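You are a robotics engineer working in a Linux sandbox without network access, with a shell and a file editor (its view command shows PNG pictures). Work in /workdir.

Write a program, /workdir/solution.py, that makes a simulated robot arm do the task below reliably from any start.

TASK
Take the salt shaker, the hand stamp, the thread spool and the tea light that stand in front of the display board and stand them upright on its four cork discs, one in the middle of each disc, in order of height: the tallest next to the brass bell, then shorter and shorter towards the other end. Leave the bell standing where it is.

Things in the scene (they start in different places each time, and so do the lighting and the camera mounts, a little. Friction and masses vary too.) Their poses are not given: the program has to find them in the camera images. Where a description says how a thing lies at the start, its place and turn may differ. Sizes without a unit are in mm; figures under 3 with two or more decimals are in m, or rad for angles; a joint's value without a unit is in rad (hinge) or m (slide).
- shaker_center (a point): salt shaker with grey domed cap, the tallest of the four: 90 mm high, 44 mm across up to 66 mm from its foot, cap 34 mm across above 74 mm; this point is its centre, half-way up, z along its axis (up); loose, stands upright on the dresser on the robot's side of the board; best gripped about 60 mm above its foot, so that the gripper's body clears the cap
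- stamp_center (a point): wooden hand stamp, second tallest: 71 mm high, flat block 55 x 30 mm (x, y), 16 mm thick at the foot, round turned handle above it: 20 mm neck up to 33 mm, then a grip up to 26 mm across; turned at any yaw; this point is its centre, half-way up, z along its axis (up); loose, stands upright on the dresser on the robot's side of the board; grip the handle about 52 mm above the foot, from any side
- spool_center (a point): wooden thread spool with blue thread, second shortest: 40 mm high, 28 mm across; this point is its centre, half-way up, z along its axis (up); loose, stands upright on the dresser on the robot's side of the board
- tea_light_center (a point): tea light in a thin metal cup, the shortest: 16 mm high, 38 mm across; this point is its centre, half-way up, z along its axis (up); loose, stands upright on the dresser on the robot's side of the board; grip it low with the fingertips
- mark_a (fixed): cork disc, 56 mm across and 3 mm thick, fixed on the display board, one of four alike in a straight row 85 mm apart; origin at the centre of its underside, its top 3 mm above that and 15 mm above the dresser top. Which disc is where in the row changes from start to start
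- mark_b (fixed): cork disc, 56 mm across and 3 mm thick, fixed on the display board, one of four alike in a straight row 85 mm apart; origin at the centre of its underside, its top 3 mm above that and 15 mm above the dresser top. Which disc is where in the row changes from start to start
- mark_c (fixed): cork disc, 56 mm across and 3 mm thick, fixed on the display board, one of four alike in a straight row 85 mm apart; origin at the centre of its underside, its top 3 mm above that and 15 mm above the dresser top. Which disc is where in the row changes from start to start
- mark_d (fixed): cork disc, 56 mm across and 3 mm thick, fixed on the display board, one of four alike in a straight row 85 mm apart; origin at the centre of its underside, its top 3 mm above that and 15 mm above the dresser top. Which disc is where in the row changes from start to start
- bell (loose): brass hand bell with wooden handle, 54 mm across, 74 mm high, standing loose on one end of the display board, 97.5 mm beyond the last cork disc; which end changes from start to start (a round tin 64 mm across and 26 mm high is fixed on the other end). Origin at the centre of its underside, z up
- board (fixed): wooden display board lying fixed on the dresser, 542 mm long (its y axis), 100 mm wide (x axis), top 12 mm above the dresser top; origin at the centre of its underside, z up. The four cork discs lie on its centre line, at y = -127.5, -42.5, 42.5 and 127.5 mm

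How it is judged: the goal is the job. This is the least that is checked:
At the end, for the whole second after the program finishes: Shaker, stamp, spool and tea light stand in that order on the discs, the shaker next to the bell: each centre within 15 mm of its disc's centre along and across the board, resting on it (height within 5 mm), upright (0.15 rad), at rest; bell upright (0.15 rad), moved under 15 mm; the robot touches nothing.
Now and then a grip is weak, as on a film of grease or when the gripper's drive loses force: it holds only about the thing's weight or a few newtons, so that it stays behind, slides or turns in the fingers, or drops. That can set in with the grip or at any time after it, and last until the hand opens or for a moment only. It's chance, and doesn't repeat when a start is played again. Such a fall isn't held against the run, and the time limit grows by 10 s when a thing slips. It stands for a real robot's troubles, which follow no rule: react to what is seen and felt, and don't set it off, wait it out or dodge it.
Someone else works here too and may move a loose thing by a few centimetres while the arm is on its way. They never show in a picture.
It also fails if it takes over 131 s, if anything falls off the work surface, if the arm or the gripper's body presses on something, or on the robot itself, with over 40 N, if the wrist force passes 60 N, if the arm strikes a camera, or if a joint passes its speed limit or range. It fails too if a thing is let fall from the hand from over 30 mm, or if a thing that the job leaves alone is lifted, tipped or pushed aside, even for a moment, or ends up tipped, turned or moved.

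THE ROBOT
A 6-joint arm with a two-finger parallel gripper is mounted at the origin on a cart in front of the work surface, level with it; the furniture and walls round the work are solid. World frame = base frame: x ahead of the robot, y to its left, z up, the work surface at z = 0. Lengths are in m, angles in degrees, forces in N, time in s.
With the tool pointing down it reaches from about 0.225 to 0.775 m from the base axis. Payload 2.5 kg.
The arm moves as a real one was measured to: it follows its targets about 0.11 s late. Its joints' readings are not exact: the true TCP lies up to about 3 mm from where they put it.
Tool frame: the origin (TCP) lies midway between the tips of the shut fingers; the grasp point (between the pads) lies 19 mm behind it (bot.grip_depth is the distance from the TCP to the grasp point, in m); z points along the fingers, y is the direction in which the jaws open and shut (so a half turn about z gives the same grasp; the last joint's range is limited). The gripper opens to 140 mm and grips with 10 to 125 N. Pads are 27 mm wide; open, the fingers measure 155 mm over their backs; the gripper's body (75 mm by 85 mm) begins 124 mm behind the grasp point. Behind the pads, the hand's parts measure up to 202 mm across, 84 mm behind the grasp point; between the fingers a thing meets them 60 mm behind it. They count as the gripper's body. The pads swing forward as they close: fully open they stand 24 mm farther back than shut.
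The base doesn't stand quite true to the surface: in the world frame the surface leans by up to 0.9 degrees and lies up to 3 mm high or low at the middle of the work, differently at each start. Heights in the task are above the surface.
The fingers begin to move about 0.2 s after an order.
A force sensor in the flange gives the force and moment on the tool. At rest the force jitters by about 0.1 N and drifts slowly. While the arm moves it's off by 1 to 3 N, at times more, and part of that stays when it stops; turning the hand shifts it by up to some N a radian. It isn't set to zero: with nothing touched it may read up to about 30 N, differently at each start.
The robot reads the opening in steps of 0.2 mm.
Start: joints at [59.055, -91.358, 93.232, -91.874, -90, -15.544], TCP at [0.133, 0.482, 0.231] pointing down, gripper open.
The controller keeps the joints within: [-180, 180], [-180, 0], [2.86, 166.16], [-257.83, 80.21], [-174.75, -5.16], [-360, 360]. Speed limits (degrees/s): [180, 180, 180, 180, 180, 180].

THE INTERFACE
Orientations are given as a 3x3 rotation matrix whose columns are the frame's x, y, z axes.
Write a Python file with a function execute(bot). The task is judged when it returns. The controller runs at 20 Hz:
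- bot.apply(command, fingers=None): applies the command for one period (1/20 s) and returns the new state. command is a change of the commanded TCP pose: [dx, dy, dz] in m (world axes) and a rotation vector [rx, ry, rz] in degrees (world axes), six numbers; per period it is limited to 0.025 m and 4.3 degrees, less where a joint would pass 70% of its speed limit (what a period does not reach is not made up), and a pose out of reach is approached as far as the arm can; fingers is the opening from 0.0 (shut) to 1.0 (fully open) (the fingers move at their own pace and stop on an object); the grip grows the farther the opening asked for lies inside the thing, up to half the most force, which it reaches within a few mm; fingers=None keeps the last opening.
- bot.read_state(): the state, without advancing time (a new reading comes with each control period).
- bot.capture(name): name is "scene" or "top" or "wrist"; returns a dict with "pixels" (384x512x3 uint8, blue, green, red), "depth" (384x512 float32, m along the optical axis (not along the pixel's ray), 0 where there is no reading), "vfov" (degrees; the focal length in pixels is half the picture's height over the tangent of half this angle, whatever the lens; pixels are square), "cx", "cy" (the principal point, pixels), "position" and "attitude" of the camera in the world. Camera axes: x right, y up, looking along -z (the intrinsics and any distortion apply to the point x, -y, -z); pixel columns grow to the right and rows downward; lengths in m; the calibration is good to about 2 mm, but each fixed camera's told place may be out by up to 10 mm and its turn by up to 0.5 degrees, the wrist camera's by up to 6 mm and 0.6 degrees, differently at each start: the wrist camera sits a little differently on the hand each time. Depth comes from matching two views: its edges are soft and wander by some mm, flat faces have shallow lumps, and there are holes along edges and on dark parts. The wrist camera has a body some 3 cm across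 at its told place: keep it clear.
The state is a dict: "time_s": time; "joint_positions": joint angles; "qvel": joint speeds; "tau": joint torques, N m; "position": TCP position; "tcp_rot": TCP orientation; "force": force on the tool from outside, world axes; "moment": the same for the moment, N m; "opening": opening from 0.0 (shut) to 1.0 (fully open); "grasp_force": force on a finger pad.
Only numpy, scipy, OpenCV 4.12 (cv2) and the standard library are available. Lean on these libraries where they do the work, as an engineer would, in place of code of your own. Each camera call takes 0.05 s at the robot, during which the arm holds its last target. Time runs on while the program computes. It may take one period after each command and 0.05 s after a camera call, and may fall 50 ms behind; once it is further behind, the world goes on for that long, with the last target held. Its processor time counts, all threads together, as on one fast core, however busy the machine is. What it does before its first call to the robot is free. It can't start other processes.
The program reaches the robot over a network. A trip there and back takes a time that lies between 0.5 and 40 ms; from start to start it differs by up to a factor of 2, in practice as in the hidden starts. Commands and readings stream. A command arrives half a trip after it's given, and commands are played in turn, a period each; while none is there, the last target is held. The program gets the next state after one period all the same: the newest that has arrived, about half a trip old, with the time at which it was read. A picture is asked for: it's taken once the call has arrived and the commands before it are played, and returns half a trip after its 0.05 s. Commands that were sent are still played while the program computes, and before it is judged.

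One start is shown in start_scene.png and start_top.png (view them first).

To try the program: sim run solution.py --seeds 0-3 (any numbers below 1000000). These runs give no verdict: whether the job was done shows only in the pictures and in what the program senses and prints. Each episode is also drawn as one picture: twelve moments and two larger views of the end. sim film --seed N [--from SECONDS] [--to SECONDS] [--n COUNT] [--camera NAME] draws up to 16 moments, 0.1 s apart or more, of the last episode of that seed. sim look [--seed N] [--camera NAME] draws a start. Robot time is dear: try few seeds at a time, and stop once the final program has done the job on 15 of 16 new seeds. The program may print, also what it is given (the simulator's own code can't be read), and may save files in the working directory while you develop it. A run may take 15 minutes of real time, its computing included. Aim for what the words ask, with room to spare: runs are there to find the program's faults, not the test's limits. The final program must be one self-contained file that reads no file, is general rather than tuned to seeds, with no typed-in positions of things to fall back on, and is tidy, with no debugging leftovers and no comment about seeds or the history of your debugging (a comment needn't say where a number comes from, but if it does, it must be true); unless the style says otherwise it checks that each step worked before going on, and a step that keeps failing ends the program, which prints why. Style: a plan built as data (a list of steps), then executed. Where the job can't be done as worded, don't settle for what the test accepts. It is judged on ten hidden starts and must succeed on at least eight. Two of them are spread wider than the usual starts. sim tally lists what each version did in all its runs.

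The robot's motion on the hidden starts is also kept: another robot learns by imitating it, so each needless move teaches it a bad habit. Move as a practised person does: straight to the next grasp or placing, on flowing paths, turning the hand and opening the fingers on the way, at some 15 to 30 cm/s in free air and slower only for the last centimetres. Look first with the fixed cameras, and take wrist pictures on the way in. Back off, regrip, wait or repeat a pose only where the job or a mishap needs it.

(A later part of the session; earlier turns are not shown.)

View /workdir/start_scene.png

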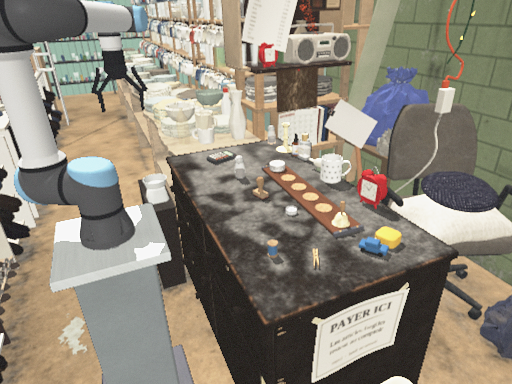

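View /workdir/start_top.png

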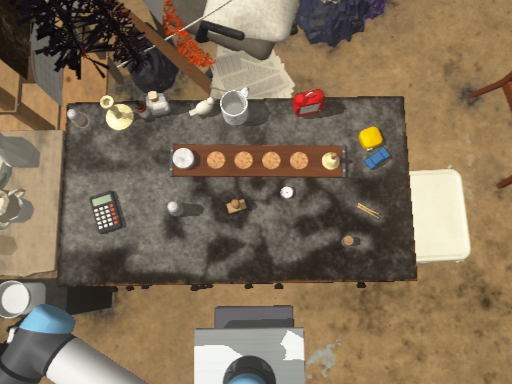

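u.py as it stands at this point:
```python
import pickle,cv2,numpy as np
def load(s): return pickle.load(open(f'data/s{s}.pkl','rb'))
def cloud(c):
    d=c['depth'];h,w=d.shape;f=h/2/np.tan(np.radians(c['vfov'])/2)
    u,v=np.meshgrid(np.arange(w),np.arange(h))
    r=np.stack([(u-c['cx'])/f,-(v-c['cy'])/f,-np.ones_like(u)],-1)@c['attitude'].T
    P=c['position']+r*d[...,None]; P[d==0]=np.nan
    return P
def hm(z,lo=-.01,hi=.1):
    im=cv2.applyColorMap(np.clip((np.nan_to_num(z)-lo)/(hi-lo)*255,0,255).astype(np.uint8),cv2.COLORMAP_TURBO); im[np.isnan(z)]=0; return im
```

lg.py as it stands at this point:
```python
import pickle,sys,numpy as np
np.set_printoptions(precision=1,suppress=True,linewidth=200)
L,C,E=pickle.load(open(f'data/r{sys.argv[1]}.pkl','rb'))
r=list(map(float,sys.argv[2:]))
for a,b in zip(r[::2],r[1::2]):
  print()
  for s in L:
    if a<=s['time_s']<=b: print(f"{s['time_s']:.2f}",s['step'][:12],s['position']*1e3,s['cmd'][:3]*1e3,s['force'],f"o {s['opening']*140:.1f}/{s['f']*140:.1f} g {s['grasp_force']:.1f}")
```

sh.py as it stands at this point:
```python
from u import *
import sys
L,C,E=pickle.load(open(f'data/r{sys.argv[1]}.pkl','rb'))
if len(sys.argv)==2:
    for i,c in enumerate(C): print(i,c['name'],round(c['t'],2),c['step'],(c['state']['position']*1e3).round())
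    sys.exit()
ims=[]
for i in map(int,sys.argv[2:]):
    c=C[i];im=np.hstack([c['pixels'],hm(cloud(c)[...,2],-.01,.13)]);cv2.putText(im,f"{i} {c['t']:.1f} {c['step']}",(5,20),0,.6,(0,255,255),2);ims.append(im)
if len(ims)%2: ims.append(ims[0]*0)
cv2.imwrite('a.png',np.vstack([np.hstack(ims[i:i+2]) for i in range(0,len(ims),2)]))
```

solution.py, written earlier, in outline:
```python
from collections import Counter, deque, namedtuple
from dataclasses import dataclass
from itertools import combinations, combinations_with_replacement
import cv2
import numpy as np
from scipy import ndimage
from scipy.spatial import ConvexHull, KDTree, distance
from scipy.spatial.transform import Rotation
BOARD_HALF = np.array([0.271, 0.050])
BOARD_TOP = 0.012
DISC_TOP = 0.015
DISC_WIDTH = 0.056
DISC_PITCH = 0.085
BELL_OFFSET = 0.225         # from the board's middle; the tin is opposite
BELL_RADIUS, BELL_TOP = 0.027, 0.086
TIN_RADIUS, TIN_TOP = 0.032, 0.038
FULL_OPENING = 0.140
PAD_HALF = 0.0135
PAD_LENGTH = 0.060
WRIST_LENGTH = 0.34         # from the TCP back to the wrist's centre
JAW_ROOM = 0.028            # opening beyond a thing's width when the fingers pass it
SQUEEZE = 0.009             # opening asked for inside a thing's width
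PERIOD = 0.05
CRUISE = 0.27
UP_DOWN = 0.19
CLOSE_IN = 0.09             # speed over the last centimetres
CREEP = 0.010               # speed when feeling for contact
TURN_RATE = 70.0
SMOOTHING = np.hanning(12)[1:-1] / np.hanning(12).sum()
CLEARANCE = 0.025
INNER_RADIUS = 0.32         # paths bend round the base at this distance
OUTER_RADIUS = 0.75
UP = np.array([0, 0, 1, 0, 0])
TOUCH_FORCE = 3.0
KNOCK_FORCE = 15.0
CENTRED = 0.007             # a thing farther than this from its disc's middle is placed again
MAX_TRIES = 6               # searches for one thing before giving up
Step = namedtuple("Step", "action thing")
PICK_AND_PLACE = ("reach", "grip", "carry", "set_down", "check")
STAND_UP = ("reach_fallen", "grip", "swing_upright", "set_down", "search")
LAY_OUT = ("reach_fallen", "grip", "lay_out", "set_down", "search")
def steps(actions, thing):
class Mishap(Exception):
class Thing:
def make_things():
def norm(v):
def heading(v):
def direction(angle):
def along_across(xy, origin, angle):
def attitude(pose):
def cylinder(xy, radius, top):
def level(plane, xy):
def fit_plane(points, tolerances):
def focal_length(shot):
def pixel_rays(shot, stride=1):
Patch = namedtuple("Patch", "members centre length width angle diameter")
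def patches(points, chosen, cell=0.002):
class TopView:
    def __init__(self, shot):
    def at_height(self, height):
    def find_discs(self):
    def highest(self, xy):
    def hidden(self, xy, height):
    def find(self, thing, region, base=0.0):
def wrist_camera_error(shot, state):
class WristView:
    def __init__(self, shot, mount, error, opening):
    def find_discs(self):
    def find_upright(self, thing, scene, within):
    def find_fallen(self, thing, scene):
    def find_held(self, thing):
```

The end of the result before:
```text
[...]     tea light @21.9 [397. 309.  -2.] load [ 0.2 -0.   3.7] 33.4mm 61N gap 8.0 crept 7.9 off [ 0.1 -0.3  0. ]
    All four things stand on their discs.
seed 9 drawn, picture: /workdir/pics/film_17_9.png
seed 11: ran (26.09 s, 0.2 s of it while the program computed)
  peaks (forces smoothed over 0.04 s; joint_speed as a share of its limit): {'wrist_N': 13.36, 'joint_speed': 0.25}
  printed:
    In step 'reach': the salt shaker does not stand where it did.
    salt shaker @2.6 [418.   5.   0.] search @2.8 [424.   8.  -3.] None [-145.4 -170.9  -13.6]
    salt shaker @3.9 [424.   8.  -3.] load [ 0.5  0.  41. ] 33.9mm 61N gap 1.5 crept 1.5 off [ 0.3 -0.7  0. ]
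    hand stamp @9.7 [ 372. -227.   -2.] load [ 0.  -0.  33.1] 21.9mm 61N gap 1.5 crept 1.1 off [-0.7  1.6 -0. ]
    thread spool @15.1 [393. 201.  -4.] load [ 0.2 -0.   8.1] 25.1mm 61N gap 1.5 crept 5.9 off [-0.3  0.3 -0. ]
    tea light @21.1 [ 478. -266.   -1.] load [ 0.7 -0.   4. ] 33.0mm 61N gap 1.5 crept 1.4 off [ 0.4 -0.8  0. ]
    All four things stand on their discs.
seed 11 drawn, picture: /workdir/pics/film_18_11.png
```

```bash
cd /workdir; cat > rp.py <<'E'
from u import *
import solution as S,sys
np.set_printoptions(precision=1,suppress=True,linewidth=200)
for seed in sys.argv[1:]:
  L,C,E=pickle.load(open(f'data/r{seed}.pkl','rb'))
  sc=S.Scene(S.TopView(C[0]));c=C[1];st=c['state'];err=S.wrist_camera_error(c,st)
  mount=((c["position"]-st["position"])@st["tcp_rot"],st["tcp_rot"].T@c["attitude"])
  print('seed',seed)
  for i,c in enumerate(C):
    if i<2: continue
    if c['name']=='top':
        top=S.TopView(c)
        for t,d in zip(sc.things,sc.top_discs):
            f=top.find(t,S.norm(top.points[:,:2]-d)<.04,.015);print('  top',t.name,top.hidden(d,.015+t.height),None if f is None else (f-d)*1e3)
        continue
    if c['name']!='wrist':continue
    v=S.WristView(c,mount,err,c['state']['opening']*.14);sc.update(v)
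    t=[t for t in sc.things if t.name in c['step']][0]
    f=v.find_upright(t,sc,.5);h=v.find_held(t)
    if f is not None:t.foot=f;t.seen_close=True
    print(i,round(c['t'],1),c['step'],v.tcp*1e3,'up',None if f is None else f*1e3,'held',None if h is None else h*1e3,'discs',len(v.find_discs()),sc.seat(t)*1e3)
E
python3 rp.py 0 9 11; python3 lg.py 0 4.2 7.6 | awk 'NR%3==0'; python3 lg.py 11 16.8 18.2; python3 sh.py 11 2 3; cp a.png b.png; python3 sh.py 0 4 5 6 7 -4 -3
```

View /workdir/a.png

View /workdir/b.png

```text
seed 0
2 3.2 reach:salt shaker [ 375.7 -181.   139.8] up [ 374.5 -195.5    1.5] held None discs 0 [630.9 -61.2  16.6]
3 4.1 grip:salt shaker [ 374.4 -195.5   43. ] up [ 375.7 -197.1    1.6] held [ -0.    0.  -47.4] discs 0 [630.9 -61.2  16.8]
4 4.6 carry:salt shaker [ 374.9 -195.8   44.5] up [ 375.5 -195.6    1.6] held [  0.4   0.  -46. ] discs 0 [630.9 -61.2  16.7]
5 4.7 carry:salt shaker [ 374.7 -195.6   47.3] up [ 376.2 -194.7    1.7] held [  1.4   0.  -43.3] discs 0 [630.9 -61.2  16.8]
6 4.8 carry:salt shaker [ 375.4 -194.9   54.5] up None held [  0.8   0.  -36. ] discs 0 [630.9 -61.2  16.8]
7 5.0 carry:salt shaker [ 378.2 -193.8   64.6] up None held [ -0.6   0.  -26.1] discs 0 [630.9 -61.2  16.8]
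8 5.0 carry:salt shaker [ 382.1 -191.7   74.1] up None held [ -2.9   0.  -21.8] discs 0 [630.9 -61.2  16.8]
9 5.9 carry:salt shaker [ 546.1 -106.   134.7] up None held [ -1.8   0.  -21.7] discs 1 [626.5 -58.1  17.5]
10 6.2 carry:salt shaker [609.5 -70.  121.4] up None held [ -1.8   0.  -21.6] discs 2 [624.4 -58.2  17.7]
11 7.8 check:salt shaker [624.  -58.3  85. ] up [622.4 -62.5  17.8] held [ -4.5   0.  -21.5] discs 2 [624.8 -58.4  17.8]
12 9.2 reach:hand stamp [546.9  84.2 116.9] up [547.9  91.    4. ] held None discs 2 [641.6  25.9  17.5]
13 9.9 grip:hand stamp [547.6  90.8  37.6] up [548.8  90.7   4. ] held [  0.5   0.  -37. ] discs 2 [642.3  25.2  17.6]
14 10.7 carry:hand stamp [557.9  83.8  63.9] up None held [  0.5   0.  -38. ] discs 2 [642.   25.4  17.6]
15 11.2 carry:hand stamp [627.8  34.5  75.3] up None held [ -0.   0. -38.] discs 2 [639.6  25.5  18.3]
16 12.0 check:hand stamp [638.8  25.1  51.7] up [640.   24.3  18.5] held [  0.4   0.  -37.5] discs 2 [639.7  25.2  18.5]
17 13.3 reach:thread spool [519.8 -87.3 121.3] up [ 467.5 -137.2    2.1] held None discs 0 [655.3 108.8  19.4]
18 13.7 reach:thread spool [ 474.6 -130.4   92.3] up [ 467.9 -136.5    2.1] held None discs 0 [655.3 108.8  19.4]
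19 14.4 grip:thread spool [ 467.7 -136.9   10.6] up [ 468.  -137.6    2.1] held [ -0.2   0.  -31.8] discs 0 [655.3 108.8  19.3]
20 16.3 carry:thread spool [627.5  71.7 120.3] up None held [  0.2   0.  -31.6] discs 2 [655.  109.1  19.1]
21 16.7 carry:thread spool [653.4 106.7  65.4] up None held [ -0.    0.  -31.7] discs 1 [655.1 108.9  19.2]
22 17.6 check:thread spool [655.1 109.   27.6] up [654.6 109.2  19.3] held [  0.2   0.  -31.8] discs 1 [655.4 108.7  19.3]
23 19.6 reach:tea light [403.2 267.8  68.2] up [391.2 271.3   5.5] held None discs 0 [671.  192.3  18. ]
24 20.2 grip:tea light [391.1 271.3  10.2] up [392.4 270.7   5.5] held [ 1.4  0.  -3.6] discs 0 [671.  192.3  18. ]
25 21.7 carry:tea light [563.6 222.5  48.2] up None held [ 1.1  0.  -3.6] discs 1 [672.2 193.4  19.1]
26 22.1 carry:tea light [649.6 198.8  50.1] up None held [ 1.3  0.  -3.5] discs 0 [672.2 193.4  19.7]
27 23.0 check:tea light [671.4 193.   24.6] up None held [ 0.6  0.  -3.6] discs 0 [672.2 193.4  20. ]
28 23.9 inspect:tea light [671.6 193.  123.6] up [670.2 194.3  20. ] held None discs 0 [672.2 193.4  20. ]
  top salt shaker False [-16.9  -2.9]
  top hand stamp True None
  top thread spool True None
  top tea light True None
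30 23.9 search:salt shaker [671.5 193.  124.9] up None held None discs 0 [625.4 -57.3  16.5]
31 25.5 search:salt shaker [583.2 -57.1 169.8] up [621.7 -62.8  17.7] held None discs 0 [625.4 -57.3  17.8]
32 26.1 inspect:salt shaker [582.6 -58.5 170. ] up [621.1 -63.3  17.7] held None discs 0 [625.4 -57.3  17.8]
  top salt shaker True None
  top hand stamp True None
  top thread spool False [-3.9 -2.1]
  top tea light False [0.4 1.2]
seed 9
2 3.4 reach:salt shaker [ 485.3 -190.1  143.1] up [ 469.7 -218.2    0.4] held None discs 0 [ 678.1 -135.8   13.9]
3 4.7 reach:salt shaker [ 473.7 -215.7  116. ] up [ 469.8 -222.7    0.7] held None discs 0 [ 678.1 -135.8   13.9]
4 5.6 grip:salt shaker [ 469.8 -222.6   42. ] up [ 469.7 -223.2    0.8] held [  0.3   0.  -47.6] discs 0 [ 678.1 -135.8   13.7]
5 7.0 carry:salt shaker [ 577.1 -178.1   97.7] up None held [  0.4   0.  -47.3] discs 3 [ 672.  -137.7   13.5]
6 7.4 carry:salt shaker [ 654.  -145.4   84.8] up None held [  0.3   0.  -47.3] discs 2 [ 670.5 -137.9   13.4]
7 8.3 check:salt shaker [ 670.3 -137.8   55. ] up [ 670.5 -138.2   13.5] held [ -0.    0.  -47.4] discs 0 [ 670.5 -137.9   13.5]
8 10.1 reach:hand stamp [539.4  77.7 121.9] up [533.3  89.1  -1.8] held None discs 2 [663.3 -53.2  14.2]
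9 10.9 grip:hand stamp [533.2  89.1  31.7] up [533.9  90.   -1.5] held [  0.3   0.  -37.4] discs 1 [663.  -53.2  14.6]
10 12.0 carry:hand stamp [593.   24.   72.8] up None held [  0.6   0.  -37.9] discs 3 [664.1 -54.8  13.7]
11 12.4 carry:hand stamp [651.7 -40.9  72.4] up None held [ -0.1   0.  -38. ] discs 1 [662.5 -54.1  13. ]
12 13.3 check:hand stamp [662.4 -54.   46.2] up [663.4 -52.1  13.1] held [  0.6   0.  -37.4] discs 0 [662.5 -54.1  13.1]
13 15.1 reach:thread spool [ 492.3 -261.    92.9] up [ 487.8 -271.6    0.8] held None discs 0 [654.3  30.5  11.7]
14 15.8 grip:thread spool [ 487.7 -271.5    9.5] up [ 487.2 -271.6    1. ] held [  0.3   0.  -31.5] discs 0 [654.3  30.5  11.8]
15 17.9 carry:thread spool [636.4  -3.8 112.5] up None held [  0.4   0.  -31.8] discs 1 [656.2  31.3  12.3]
16 18.2 carry:thread spool [654.   27.3  61.5] up None held [  0.2   0.  -31.8] discs 0 [656.2  31.3  12.5]
17 19.1 check:thread spool [656.6  30.9  20.9] up [656.4  31.4  12.7] held [ -0.5   0.  -31.9] discs 0 [656.2  31.3  12.7]
18 21.1 reach:tea light [431.1 280.4  78.5] up [397.5 309.5  -1.8] held None discs 0 [647.9 115.8  14.4]
19 21.4 reach:tea light [407.2 305.2  60.5] up [397.5 309.4  -1.6] held None discs 0 [647.9 115.8  14.5]
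20 22.0 grip:tea light [397.3 309.3   3. ] up [398.  310.   -1.3] held [ 1.   0.  -3.8] discs 0 [647.9 115.8  14.9]
21 23.0 carry:tea light [436.3 279.8  44.1] up None held [ 1.2  0.  -3.8] discs 0 [647.9 115.8  14.3]
22 23.1 carry:tea light [453.2 266.6  47.2] up None held [ 1.6  0.  -3.5] discs 0 [647.9 115.8  14.1]
23 23.2 carry:tea light [464.8 257.4  49. ] up None held [1.1 0.  0.1] discs 0 [647.9 115.8  14. ]
24 23.8 carry:tea light [573.5 173.8  74.4] up None held [1.1 0.  0.1] discs 1 [648.  114.9  12.9]
25 24.2 carry:tea light [637.5 123.4  57.7] up None held [1.5 0.  0.1] discs 0 [648.  114.9  12.3]
26 25.7 check:tea light [647.8 115.   20.7] up None held [1.4 0.  0.1] discs 0 [648.  114.9  12.3]
27 26.6 inspect:tea light [648.1 115.  123.1] up [648.8 114.6  12.1] held None discs 0 [648.  114.9  12.1]
  top salt shaker True [-12.2   9.9]
  top hand stamp True None
  top thread spool True None
  top tea light True None
seed 11
2 2.6 reach:salt shaker [400.2  15.6 140.5] up None held None discs 2 [569.3 177.9  11.2]
3 2.8 search:salt shaker [404.9   6.8 120.3] up [423.5   7.9  -2.6] held None discs 2 [568.9 178.8  11. ]
4 2.8 reach:salt shaker [405.2   6.  117.1] up [423.3   7.4  -2.6] held None discs 2 [568.8 178.9  11. ]
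5 3.3 reach:salt shaker [416.9   6.2 103.3] up [424.1   8.   -2.7] held None discs 2 [569.6 179.3  10.9]
6 4.0 grip:salt shaker [424.    8.   39.1] up [424.5   8.2  -2.7] held [  0.4   0.  -46.8] discs 2 [569.1 179.4  10.9]
7 5.2 carry:salt shaker [497.6  94.5  79.9] up None held [  0.4   0.  -47. ] discs 4 [570.6 181.2  11.6]
8 5.6 carry:salt shaker [555.6 163.3  80. ] up None held [  0.2   0.  -46.9] discs 0 [570.6 181.2  12.2]
9 6.5 check:salt shaker [570.2 181.   54. ] up [570.9 180.7  12.4] held [  0.1   0.  -47.1] discs 0 [570.6 181.2  12.4]
10 8.9 reach:hand stamp [ 381.7 -199.6  128.8] up [ 371.  -227.7   -1.4] held None discs 0 [556.   97.5  10.1]
11 9.1 reach:hand stamp [ 370.9 -222.2  116.9] up [ 371.8 -227.3   -1.8] held None discs 0 [556.   97.5   9.7]
12 9.8 grip:hand stamp [ 371.7 -227.2   31.9] up [ 371.4 -226.6   -1.9] held [  0.3   0.  -36.5] discs 0 [556.   97.5   9.6]
13 11.6 carry:hand stamp [501.9   1.6  72.5] up None held [ -0.1   0.  -37.2] discs 2 [555.6  97.5  11.8]
14 12.0 carry:hand stamp [545.2  78.4  71.5] up None held [ -0.1   0.  -37.2] discs 0 [555.6  97.5  12.4]
15 12.9 check:hand stamp [555.6  97.5  46. ] up [554.8  99.1  12.6] held [ -0.1   0.  -37.1] discs 0 [555.6  97.5  12.6]
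16 14.4 reach:thread spool [402.3 199.6  89.2] up [392.7 200.8  -3.9] held None discs 0 [541.   13.8  15. ]
17 15.2 grip:thread spool [392.6 200.8   4.5] up [392.6 201.6  -4. ] held [  0.7   0.  -31.4] discs 0 [541.   13.8  14.9]
18 15.9 carry:thread spool [393.4 199.6  20.6] up None held [  0.2   0.  -31.8] discs 0 [541.   13.8  14.9]
19 16.8 carry:thread spool [509.5  53.9 113.6] up None held [  0.4   0.  -31.8] discs 1 [541.7   9.5  13.5]
20 17.2 carry:thread spool [538.8  14.   58.2] up None held [  0.9   0.  -31.8] discs 0 [541.7   9.5  12.9]
21 18.5 check:thread spool [541.5   9.4  16.7] up [541.3   9.7  12.9] held [  0.7   0.  -36.3] discs 0 [541.7   9.5  12.9]
22 20.3 reach:tea light [ 489.7 -234.1   78.5] up [ 478.4 -265.8   -0.8] held None discs 1 [523.6 -75.3  11.9]
23 20.5 reach:tea light [ 483.6 -260.1   64.7] up [ 478.2 -265.6   -1.1] held None discs 0 [523.6 -75.3  11.7]
24 21.2 grip:tea light [ 478.3 -265.9    3.3] up [ 478.7 -265.1   -1.1] held [ 1.1  0.  -3.6] discs 0 [523.6 -75.3  11.6]
25 22.4 carry:tea light [ 499.7 -177.2   65.1] up None held [ 1.7  0.  -3.6] discs 1 [525.4 -70.   12.4]
26 22.8 carry:tea light [522.2 -82.9  48.9] up None held [ 1.4  0.  -3.6] discs 0 [525.4 -70.   13. ]
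27 23.7 check:tea light [524.9 -70.4  17.6] up None held [ 1.1  0.  -3.7] discs 0 [525.4 -70.   13.2]
28 24.6 inspect:salt shaker [525.2 -70.6 122.7] up None held None discs 0 [569.2 181.2  10.3]
  top salt shaker False [-6.5 -2.3]
  top hand stamp False [-3.1  1.4]
  top thread spool True None
  top tea light True None
4.29 grip:salt sh [ 374.5 -195.5   42.5] [0. 0. 0.] [ 11.7   5.2 -15.8] o 43.7/29.0 g 0.0
4.44 carry:salt s [ 374.8 -195.7   43. ] [0.  0.  0.1] [ 9.6  7.  -5.3] o 34.2/29.0 g 60.8
4.59 carry:salt s [ 374.9 -195.8   44.3] [0.1 0.  3. ] [ 11.9   4.7 -11. ] o 36.2/29.0 g 24.5
4.85 carry:salt s [ 375.3 -194.9   54.5] [2.6 1.4 8.3] [ 11.3   3.5 -17.5] o 35.4/29.0 g 1.6
5.15 carry:salt s [ 387.9 -188.7   84.4] [ 8.1  4.2 11.1] [  9.4   3.3 -17.8] o 30.5/29.0 g 39.9
5.30 carry:salt s [ 407.5 -178.6  108.5] [11.1  5.8  7.8] [ 11.9   4.3 -17.3] o 30.5/29.0 g 39.9
5.45 carry:salt s [ 439.8 -162.1  131.2] [11.8  6.2  1.6] [ 11.    4.7 -15. ] o 30.5/29.0 g 39.9
5.60 carry:salt s [ 474.7 -143.6  138.1] [11.9  6.3 -0.2] [ 11.2   4.9 -15.8] o 30.5/29.0 g 39.9
5.75 carry:salt s [ 510.4 -124.7  137.8] [11.9  6.2 -1.1] [ 11.9   4.3 -16.1] o 30.5/29.0 g 39.9
5.90 carry:salt s [ 546.1 -106.   134.7] [11.8  6.2 -1.8] [ 10.9   3.1 -15.5] o 30.5/29.0 g 39.9
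6.10 carry:salt s [582.4 -86.4 129.3] [ 9.7  6.  -2.6] [ 11.5   5.1 -15.8] o 30.5/29.0 g 39.9
6.25 carry:salt s [609.4 -70.  121.4] [ 4.2  3.1 -4.6] [ 12.1   5.2 -15.9] o 30.5/29.0 g 39.9
6.45 carry:salt s [623.1 -59.9 107.9] [-0.2  0.2 -3.9] [ 12.1   5.2 -16.2] o 30.5/29.0 g 39.9
6.60 carry:salt s [623.9 -58.4  97.2] [ 0.   0.  -1.1] [ 11.7   4.2 -16.7] o 30.5/29.0 g 39.9
6.75 set_down:sal [623.9 -58.3  92.7] [ 0.   0.  -0.5] [ 11.9   5.1 -16.3] o 30.5/29.0 g 39.9
6.90 set_down:sal [624.  -58.3  90.8] [ 0.   0.  -0.5] [ 11.2   4.8 -15.7] o 30.5/29.0 g 39.9
7.05 set_down:sal [624.  -58.3  89.3] [ 0.   0.  -0.5] [ 11.5   4.4 -16.4] o 30.5/29.0 g 39.9
7.20 set_down:sal [624.  -58.3  87.8] [ 0.   0.  -0.5] [ 11.7   5.4 -16.4] o 30.5/29.0 g 39.9
7.35 set_down:sal [624.  -58.3  86.3] [ 0.   0.  -0.5] [ 12.2   4.8 -16.2] o 30.5/29.0 g 39.9
7.50 set_down:sal [624.1 -58.3  85. ] [ 0.   0.  -0.5] [11.5  4.9 -9.8] o 30.5/29.0 g 40.5

16.82 carry:thread [509.6  53.9 113.6] [ 6.1 -7.7 -5.1] [-9.4  5.5 -4.8] o 27.6/19.0 g 6.3
16.92 carry:thread [520.3  39.7 108.2] [ 5.  -6.5 -7.4] [-9.4  5.7 -5.2] o 27.6/19.0 g 6.3
16.97 carry:thread [524.2  34.9 104.6] [ 4.  -5.4 -9.5] [-9.2  6.2 -3.8] o 27.6/19.0 g 6.3
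17.02 carry:thread [528.3  29.8  98.2] [  3.1  -4.4 -11. ] [-8.6  4.7 -4.3] o 27.6/19.0 g 6.3
17.07 carry:thread [532.   24.8  89.5] [  2.3  -3.5 -11.4] [-9.3  4.8 -5. ] o 27.6/19.0 g 6.3
17.12 carry:thread [535.   20.4  79.3] [  1.6  -2.7 -10.7] [-8.9  4.9 -5.5] o 27.6/19.0 g 6.3
17.17 carry:thread [537.2  16.8  68.5] [ 1.1 -2.  -9.4] [-8.5  4.  -5.5] o 27.6/19.0 g 6.3
17.22 carry:thread [538.8  14.   58.2] [ 0.7 -1.2 -7.7] [-9.   4.6 -5.8] o 27.6/19.0 g 6.3
17.32 carry:thread [540.2  10.7  42.5] [ 0.3 -0.5 -6. ] [-9.8  5.1 -6.1] o 27.6/19.0 g 6.3
17.38 carry:thread [540.9  10.1  38.5] [ 0.1 -0.1 -4.4] [-9.3  5.4 -4.8] o 27.6/19.0 g 6.3
17.43 carry:thread [541.2   9.7  34.1] [ 0. -0. -3.] [-8.9  5.6 -5.8] o 27.6/19.0 g 6.3
17.48 carry:thread [541.3   9.5  30.1] [ 0.   0.  -1.9] [-8.3  5.7 -6.6] o 27.6/19.0 g 6.3
17.52 carry:thread [541.3   9.4  27.1] [ 0.  0. -1.] [-7.9  5.1 -6.4] o 27.6/19.0 g 6.3
17.57 set_down:thr [541.3   9.4  25. ] [ 0.  0. -1.] [-8.5  6.2 -6. ] o 27.6/19.0 g 6.3
17.62 set_down:thr [541.3   9.4  23.5] [ 0.   0.  -0.6] [-8.1  5.7 -6.1] o 27.6/19.0 g 6.3
17.68 set_down:thr [541.4   9.4  22.5] [ 0.   0.  -0.5] [-8.   5.4 -6. ] o 27.6/19.0 g 6.3
17.73 set_down:thr [541.4   9.4  21.8] [ 0.   0.  -0.5] [-8.4  5.4 -6. ] o 27.6/19.0 g 6.3
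17.77 set_down:thr [541.4   9.4  21.2] [ 0.   0.  -0.5] [-9.3  6.  -5.3] o 27.6/19.0 g 6.4
17.82 set_down:thr [541.5   9.4  20.7] [ 0.   0.  -0.5] [-9.   6.  -4.9] o 27.6/19.0 g 6.5
17.88 set_down:thr [541.5   9.4  20.2] [ 0.   0.  -0.5] [-9.2  5.9 -4.6] o 27.6/19.0 g 6.4
17.93 set_down:thr [541.5   9.4  19.7] [ 0.   0.  -0.5] [-9.2  6.1 -4.2] o 27.6/19.0 g 6.3
17.98 set_down:thr [541.5   9.4  19.2] [ 0.   0.  -0.5] [-9.   5.7 -4.8] o 27.6/19.0 g 6.3
18.02 set_down:thr [541.5   9.4  18.7] [ 0.   0.  -0.5] [-8.6  5.7 -4.8] o 27.6/19.0 g 6.3
18.07 set_down:thr [541.5   9.4  18.2] [ 0.   0.  -0.5] [-9.   5.8 -4.9] o 27.6/19.0 g 6.3
18.12 set_down:thr [541.5   9.4  17.7] [ 0.   0.  -0.5] [-9.2  6.  -5.4] o 27.6/19.0 g 6.3
18.18 set_down:thr [541.5   9.4  17.2] [ 0.   0.  -0.5] [-9.   5.6 -4.9] o 27.7/19.0 g 6.3
```

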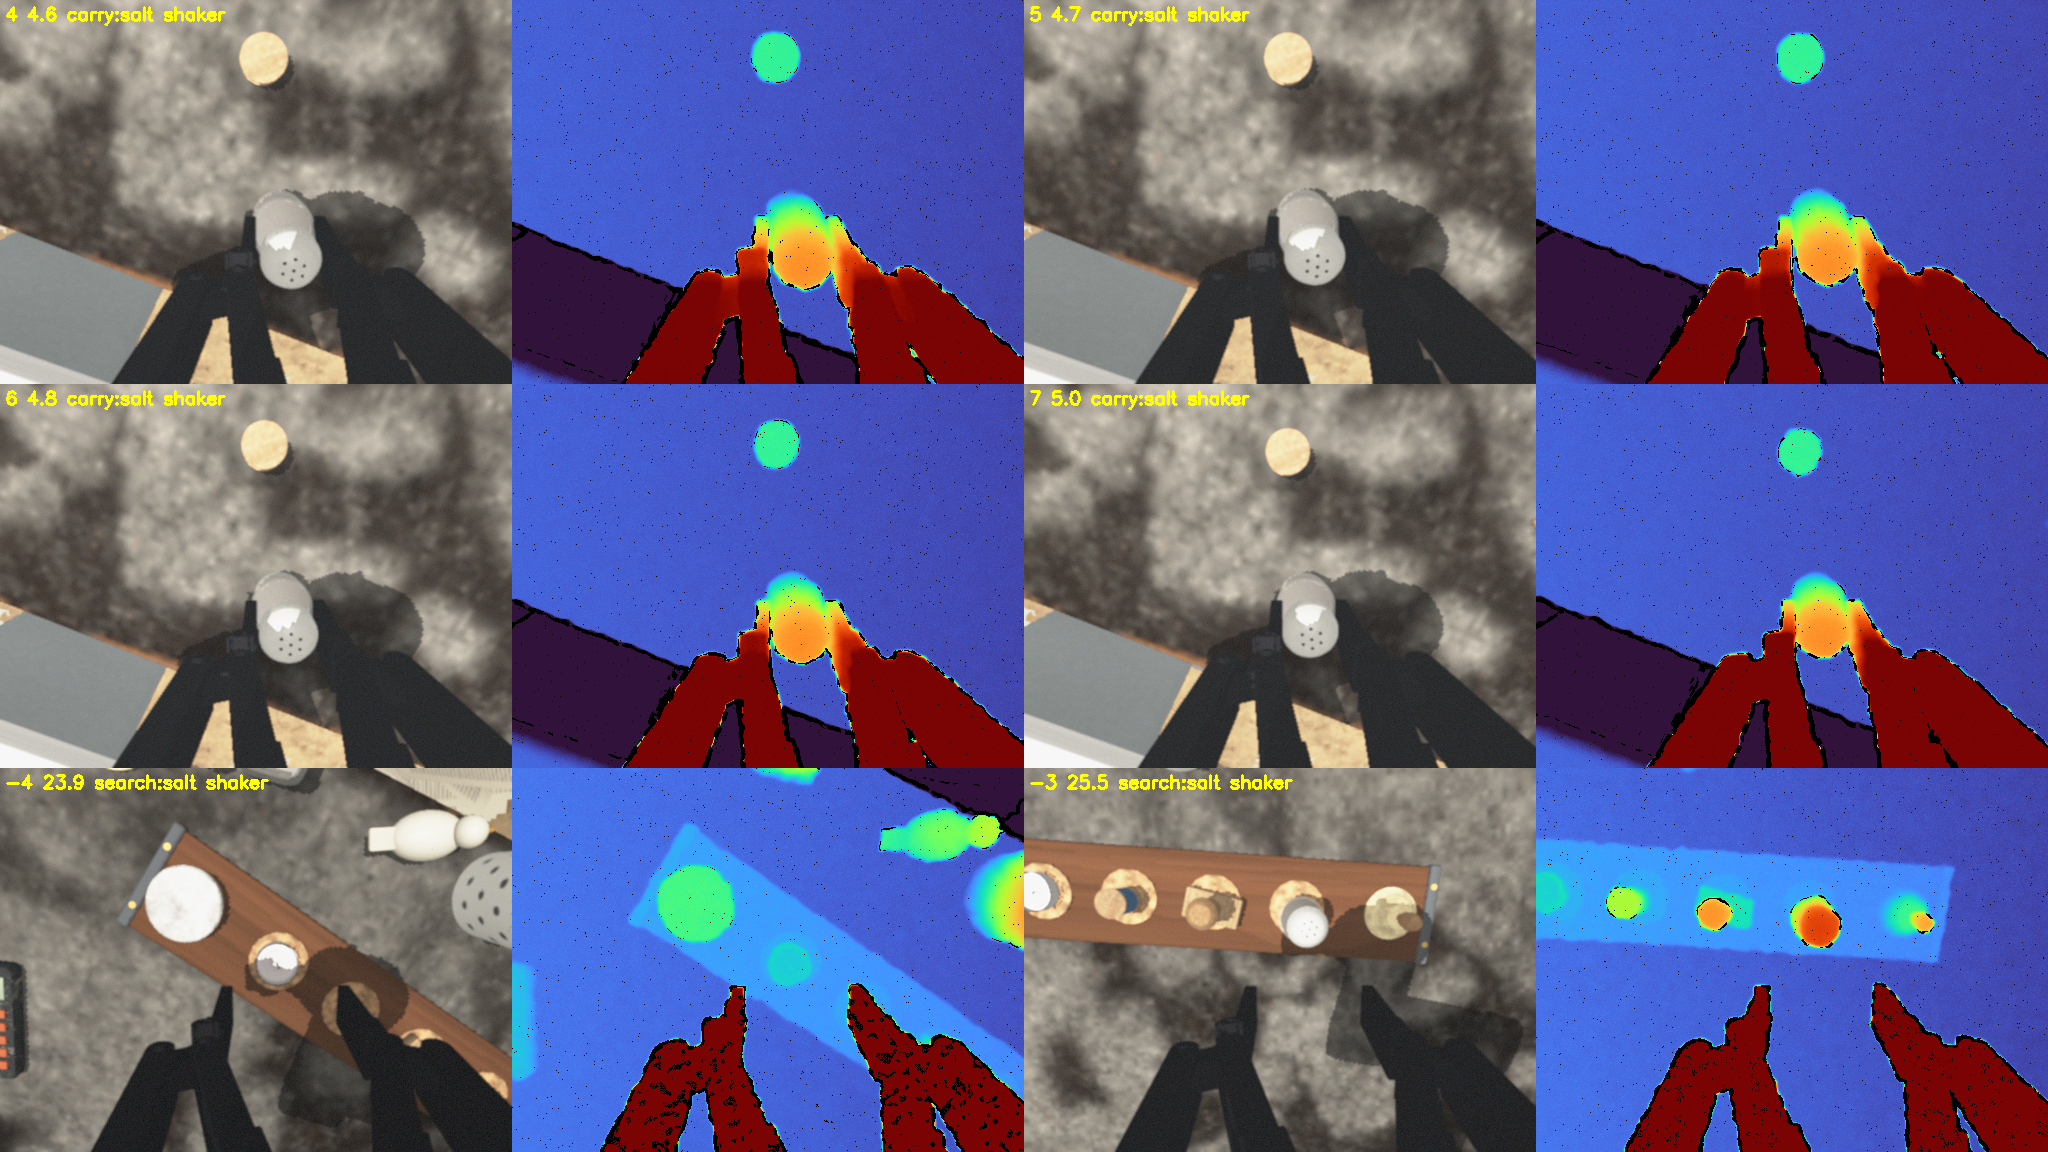

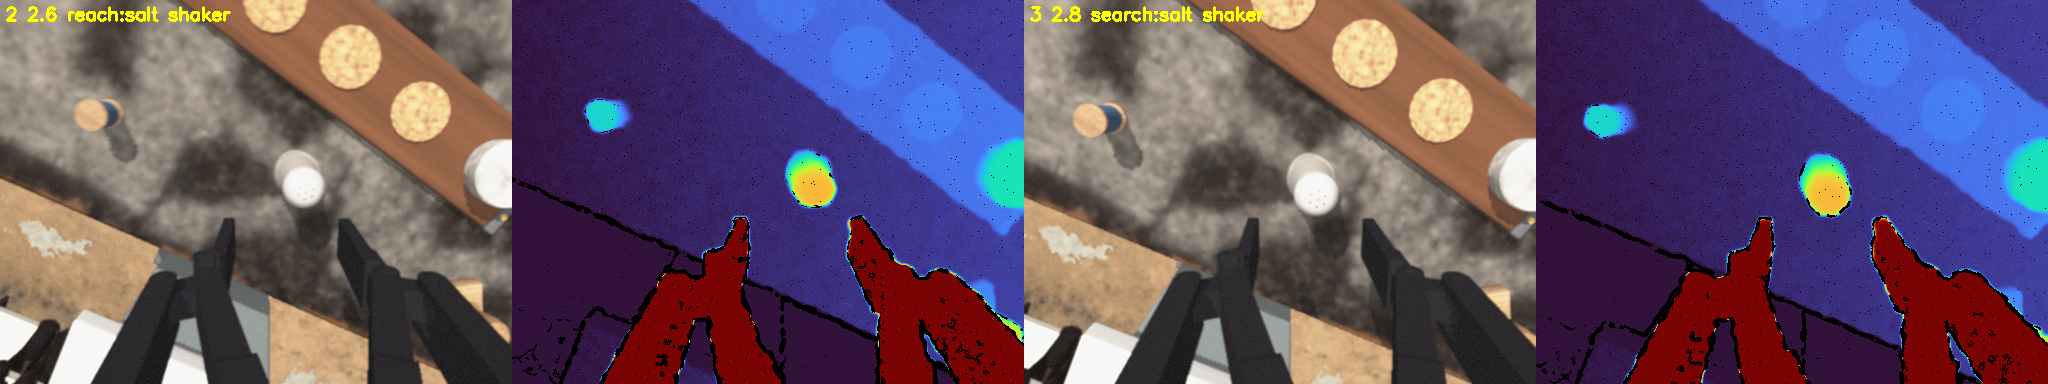

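```bash
cd /workdir; cat > rp2.py <<'E'
from u import *
import solution as S,sys
np.set_printoptions(precision=1,suppress=True,linewidth=200)
out=[]
for seed in sys.argv[1:]:
  L,C,E=pickle.load(open(f'data/r{seed}.pkl','rb'))
  sc=S.Scene(S.TopView(C[0]));c=C[1];st=c['state'];err=S.wrist_camera_error(c,st)
  mount=((c["position"]-st["position"])@st["tcp_rot"],st["tcp_rot"].T@c["attitude"])
  for i,c in enumerate(C):
    if i<2 or c['name']!='wrist':continue
    v=S.WristView(c,mount,err,c['state']['opening']*.14);sc.update(v)
    if 'carry' in c['step']:continue
    t=[t for t in sc.things if t.name in c['step']][0]
    near=S.norm(v.points[:,:2]-v.tcp[:2])<.075;P=v.points[near];rel=v.height[near]-sc.support(P[:,:2])
    for p in S.patches(P,rel>max(t.crown-.012,.005)):
        core=p.members[S.norm(P[p.members,:2]-p.centre)<.007]
        if len(core) and abs(np.median(rel[core])-t.crown)<.01:
            cc,r=cv2.minEnclosingCircle((P[p.members,:2]*1e3).astype(np.float32))
            out.append(f"{t.name} {c['step'][:5]} s{seed} #{i} d,l,w {np.array([p.diameter,p.length,p.width])*1e3} crown {np.median(rel[core])*1e3:.1f} mec {2*r:.1f} {cc-p.centre*1e3}")
print('\n'.join(sorted(out)))
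E
python3 rp2.py 0 9 11; python3 - <<'E'
from u import *
ims=[]
for s in (0,9,11):
    L,C,E=pickle.load(open(f'data/r{s}.pkl','rb'));c=[c for c in C if c['name']=='top'][1];sl=np.s_[90:250,120:400]
    ims.append(cv2.resize(np.hstack([c['pixels'][sl],hm(cloud(c)[...,2],-.02,.13)[sl]]),None,fx=3,fy=3,interpolation=0))
cv2.imwrite('a.png',np.vstack(ims))
E
```

View /workdir/a.png

```text
hand stamp check s0 #16 d,l,w [24.8 23.7 22.8] crown 70.7 mec 24.8 [-0.5 -0.1]
hand stamp check s11 #15 d,l,w [24.7 23.  22.4] crown 70.5 mec 24.9 [-0.6  0.2]
hand stamp check s9 #12 d,l,w [24.8 23.  21.8] crown 70.6 mec 24.5 [-0.7  0.1]
hand stamp grip: s0 #13 d,l,w [24.8 24.  22.9] crown 70.5 mec 26.8 [-0.8 -1.5]
hand stamp grip: s11 #12 d,l,w [24.5 24.  21.6] crown 70.3 mec 24.6 [-0.9 -0.1]
hand stamp grip: s9 #9 d,l,w [25.4 23.8 22.5] crown 70.6 mec 26.4 [-0.3 -0.9]
hand stamp reach s0 #12 d,l,w [23.9 23.  21. ] crown 70.4 mec 24.0 [ 0.  -0.3]
hand stamp reach s11 #10 d,l,w [23.7 22.  20.8] crown 70.3 mec 23.9 [-0.3 -0.1]
hand stamp reach s11 #11 d,l,w [22.9 22.6 19.9] crown 70.1 mec 23.3 [-0.7 -0.9]
hand stamp reach s9 #8 d,l,w [23.8 22.7 21.9] crown 70.5 mec 25.8 [-0.8  1.7]
salt shaker check s0 #11 d,l,w [29.6 28.4 27.2] crown 88.8 mec 30.4 [-0.4 -0.6]
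salt shaker check s11 #9 d,l,w [30.6 28.8 27.4] crown 88.8 mec 30.7 [-0.2 -0.2]
salt shaker check s9 #7 d,l,w [30.4 30.2 27. ] crown 88.9 mec 31.4 [-1.2  0.8]
salt shaker grip: s0 #3 d,l,w [30.9 30.3 27.8] crown 88.9 mec 31.4 [ 0.  -0.1]
salt shaker grip: s11 #6 d,l,w [29.9 28.3 28.1] crown 88.7 mec 31.7 [-0.5 -0.6]
salt shaker grip: s9 #4 d,l,w [30.4 29.7 27.4] crown 88.8 mec 32.1 [-0.7 -0.1]
salt shaker inspe s0 #32 d,l,w [30.2 29.1 27.4] crown 89.0 mec 30.8 [-0.4  0.1]
salt shaker reach s0 #2 d,l,w [29.7 27.9 27.7] crown 88.7 mec 31.0 [-0.4 -0.7]
salt shaker reach s11 #2 d,l,w [28.9 30.3 25. ] crown 88.7 mec 30.9 [-1.4 -0.6]
salt shaker reach s11 #4 d,l,w [30.6 30.7 28.4] crown 88.8 mec 31.3 [-0.8 -0.1]
salt shaker reach s11 #5 d,l,w [30.1 28.5 27.2] crown 88.5 mec 31.9 [-1.  -1.2]
salt shaker reach s9 #2 d,l,w [28.1 26.  25.5] crown 88.9 mec 28.5 [-0.4 -0.1]
salt shaker reach s9 #3 d,l,w [29.9 29.3 27.4] crown 88.9 mec 32.0 [-0.7  1.2]
salt shaker searc s0 #31 d,l,w [30.1 27.8 27.5] crown 89.1 mec 31.8 [-1.3  0. ]
salt shaker searc s11 #3 d,l,w [29.7 28.6 27. ] crown 88.6 mec 30.0 [-0.1 -0.6]
tea light check s0 #27 d,l,w [42.8 47.5 40.5] crown 8.2 mec 51.7 [ 1.9 -3.4]
tea light check s11 #27 d,l,w [43.3 47.6 39.5] crown 8.1 mec 51.7 [ 2.2 -0. ]
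tea light check s9 #26 d,l,w [42.1 47.7 41.8] crown 8.2 mec 52.8 [-1.9 -2.9]
tea light grip: s0 #24 d,l,w [41.1 39.  38.4] crown 8.3 mec 42.0 [-0.9 -0.2]
tea light grip: s11 #24 d,l,w [41.4 40.  38.3] crown 8.1 mec 42.4 [ 0.3 -0.8]
tea light grip: s9 #20 d,l,w [41.  40.4 37.9] crown 8.1 mec 42.0 [0.  1.1]
tea light inspe s0 #28 d,l,w [39.8 38.6 37.9] crown 8.1 mec 41.8 [-0.1  0.1]
tea light inspe s9 #27 d,l,w [41.1 39.9 38.3] crown 7.9 mec 42.2 [-0.6  0.1]
tea light reach s0 #23 d,l,w [40.9 40.2 38.9] crown 8.2 mec 43.7 [-1.5  0.1]
tea light reach s11 #22 d,l,w [41.1 40.3 38.3] crown 8.0 mec 43.3 [-0.  -1.6]
tea light reach s11 #23 d,l,w [41.  40.2 37.9] crown 8.0 mec 41.5 [-1.  -0.3]
tea light reach s9 #18 d,l,w [41.  42.1 38.4] crown 8.1 mec 43.8 [-1.   0.9]
tea light reach s9 #19 d,l,w [41.2 39.1 38.7] crown 8.3 mec 42.5 [-1.   0.3]
thread spool check s0 #22 d,l,w [27.6 26.5 25.7] crown 40.0 mec 27.7 [-0.3 -0.2]
thread spool check s11 #21 d,l,w [27.8 26.7 25.4] crown 40.0 mec 28.2 [-0.7  0.6]
thread spool check s9 #17 d,l,w [27.6 28.2 23.7] crown 40.0 mec 28.3 [-0.7 -0.5]
thread spool grip: s0 #19 d,l,w [26.9 25.4 24.3] crown 40.2 mec 27.1 [-0.5  0.1]
thread spool grip: s11 #17 d,l,w [27.8 26.2 25.2] crown 39.9 mec 27.6 [-0.2 -0.4]
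thread spool grip: s9 #14 d,l,w [28.5 25.7 24.5] crown 40.1 mec 28.7 [-0.6 -0. ]
thread spool reach s0 #17 d,l,w [19.5 22.7 15.4] crown 40.2 mec 23.1 [-2.9 -1.9]
thread spool reach s0 #18 d,l,w [26.  24.9 24.5] crown 40.0 mec 27.4 [-0.2 -0.4]
thread spool reach s11 #16 d,l,w [27.  25.2 24.3] crown 39.9 mec 26.9 [ 0.2 -0.2]
thread spool reach s9 #13 d,l,w [25.4 25.4 21.5] crown 40.3 mec 26.3 [ 0.1 -0.4]
```

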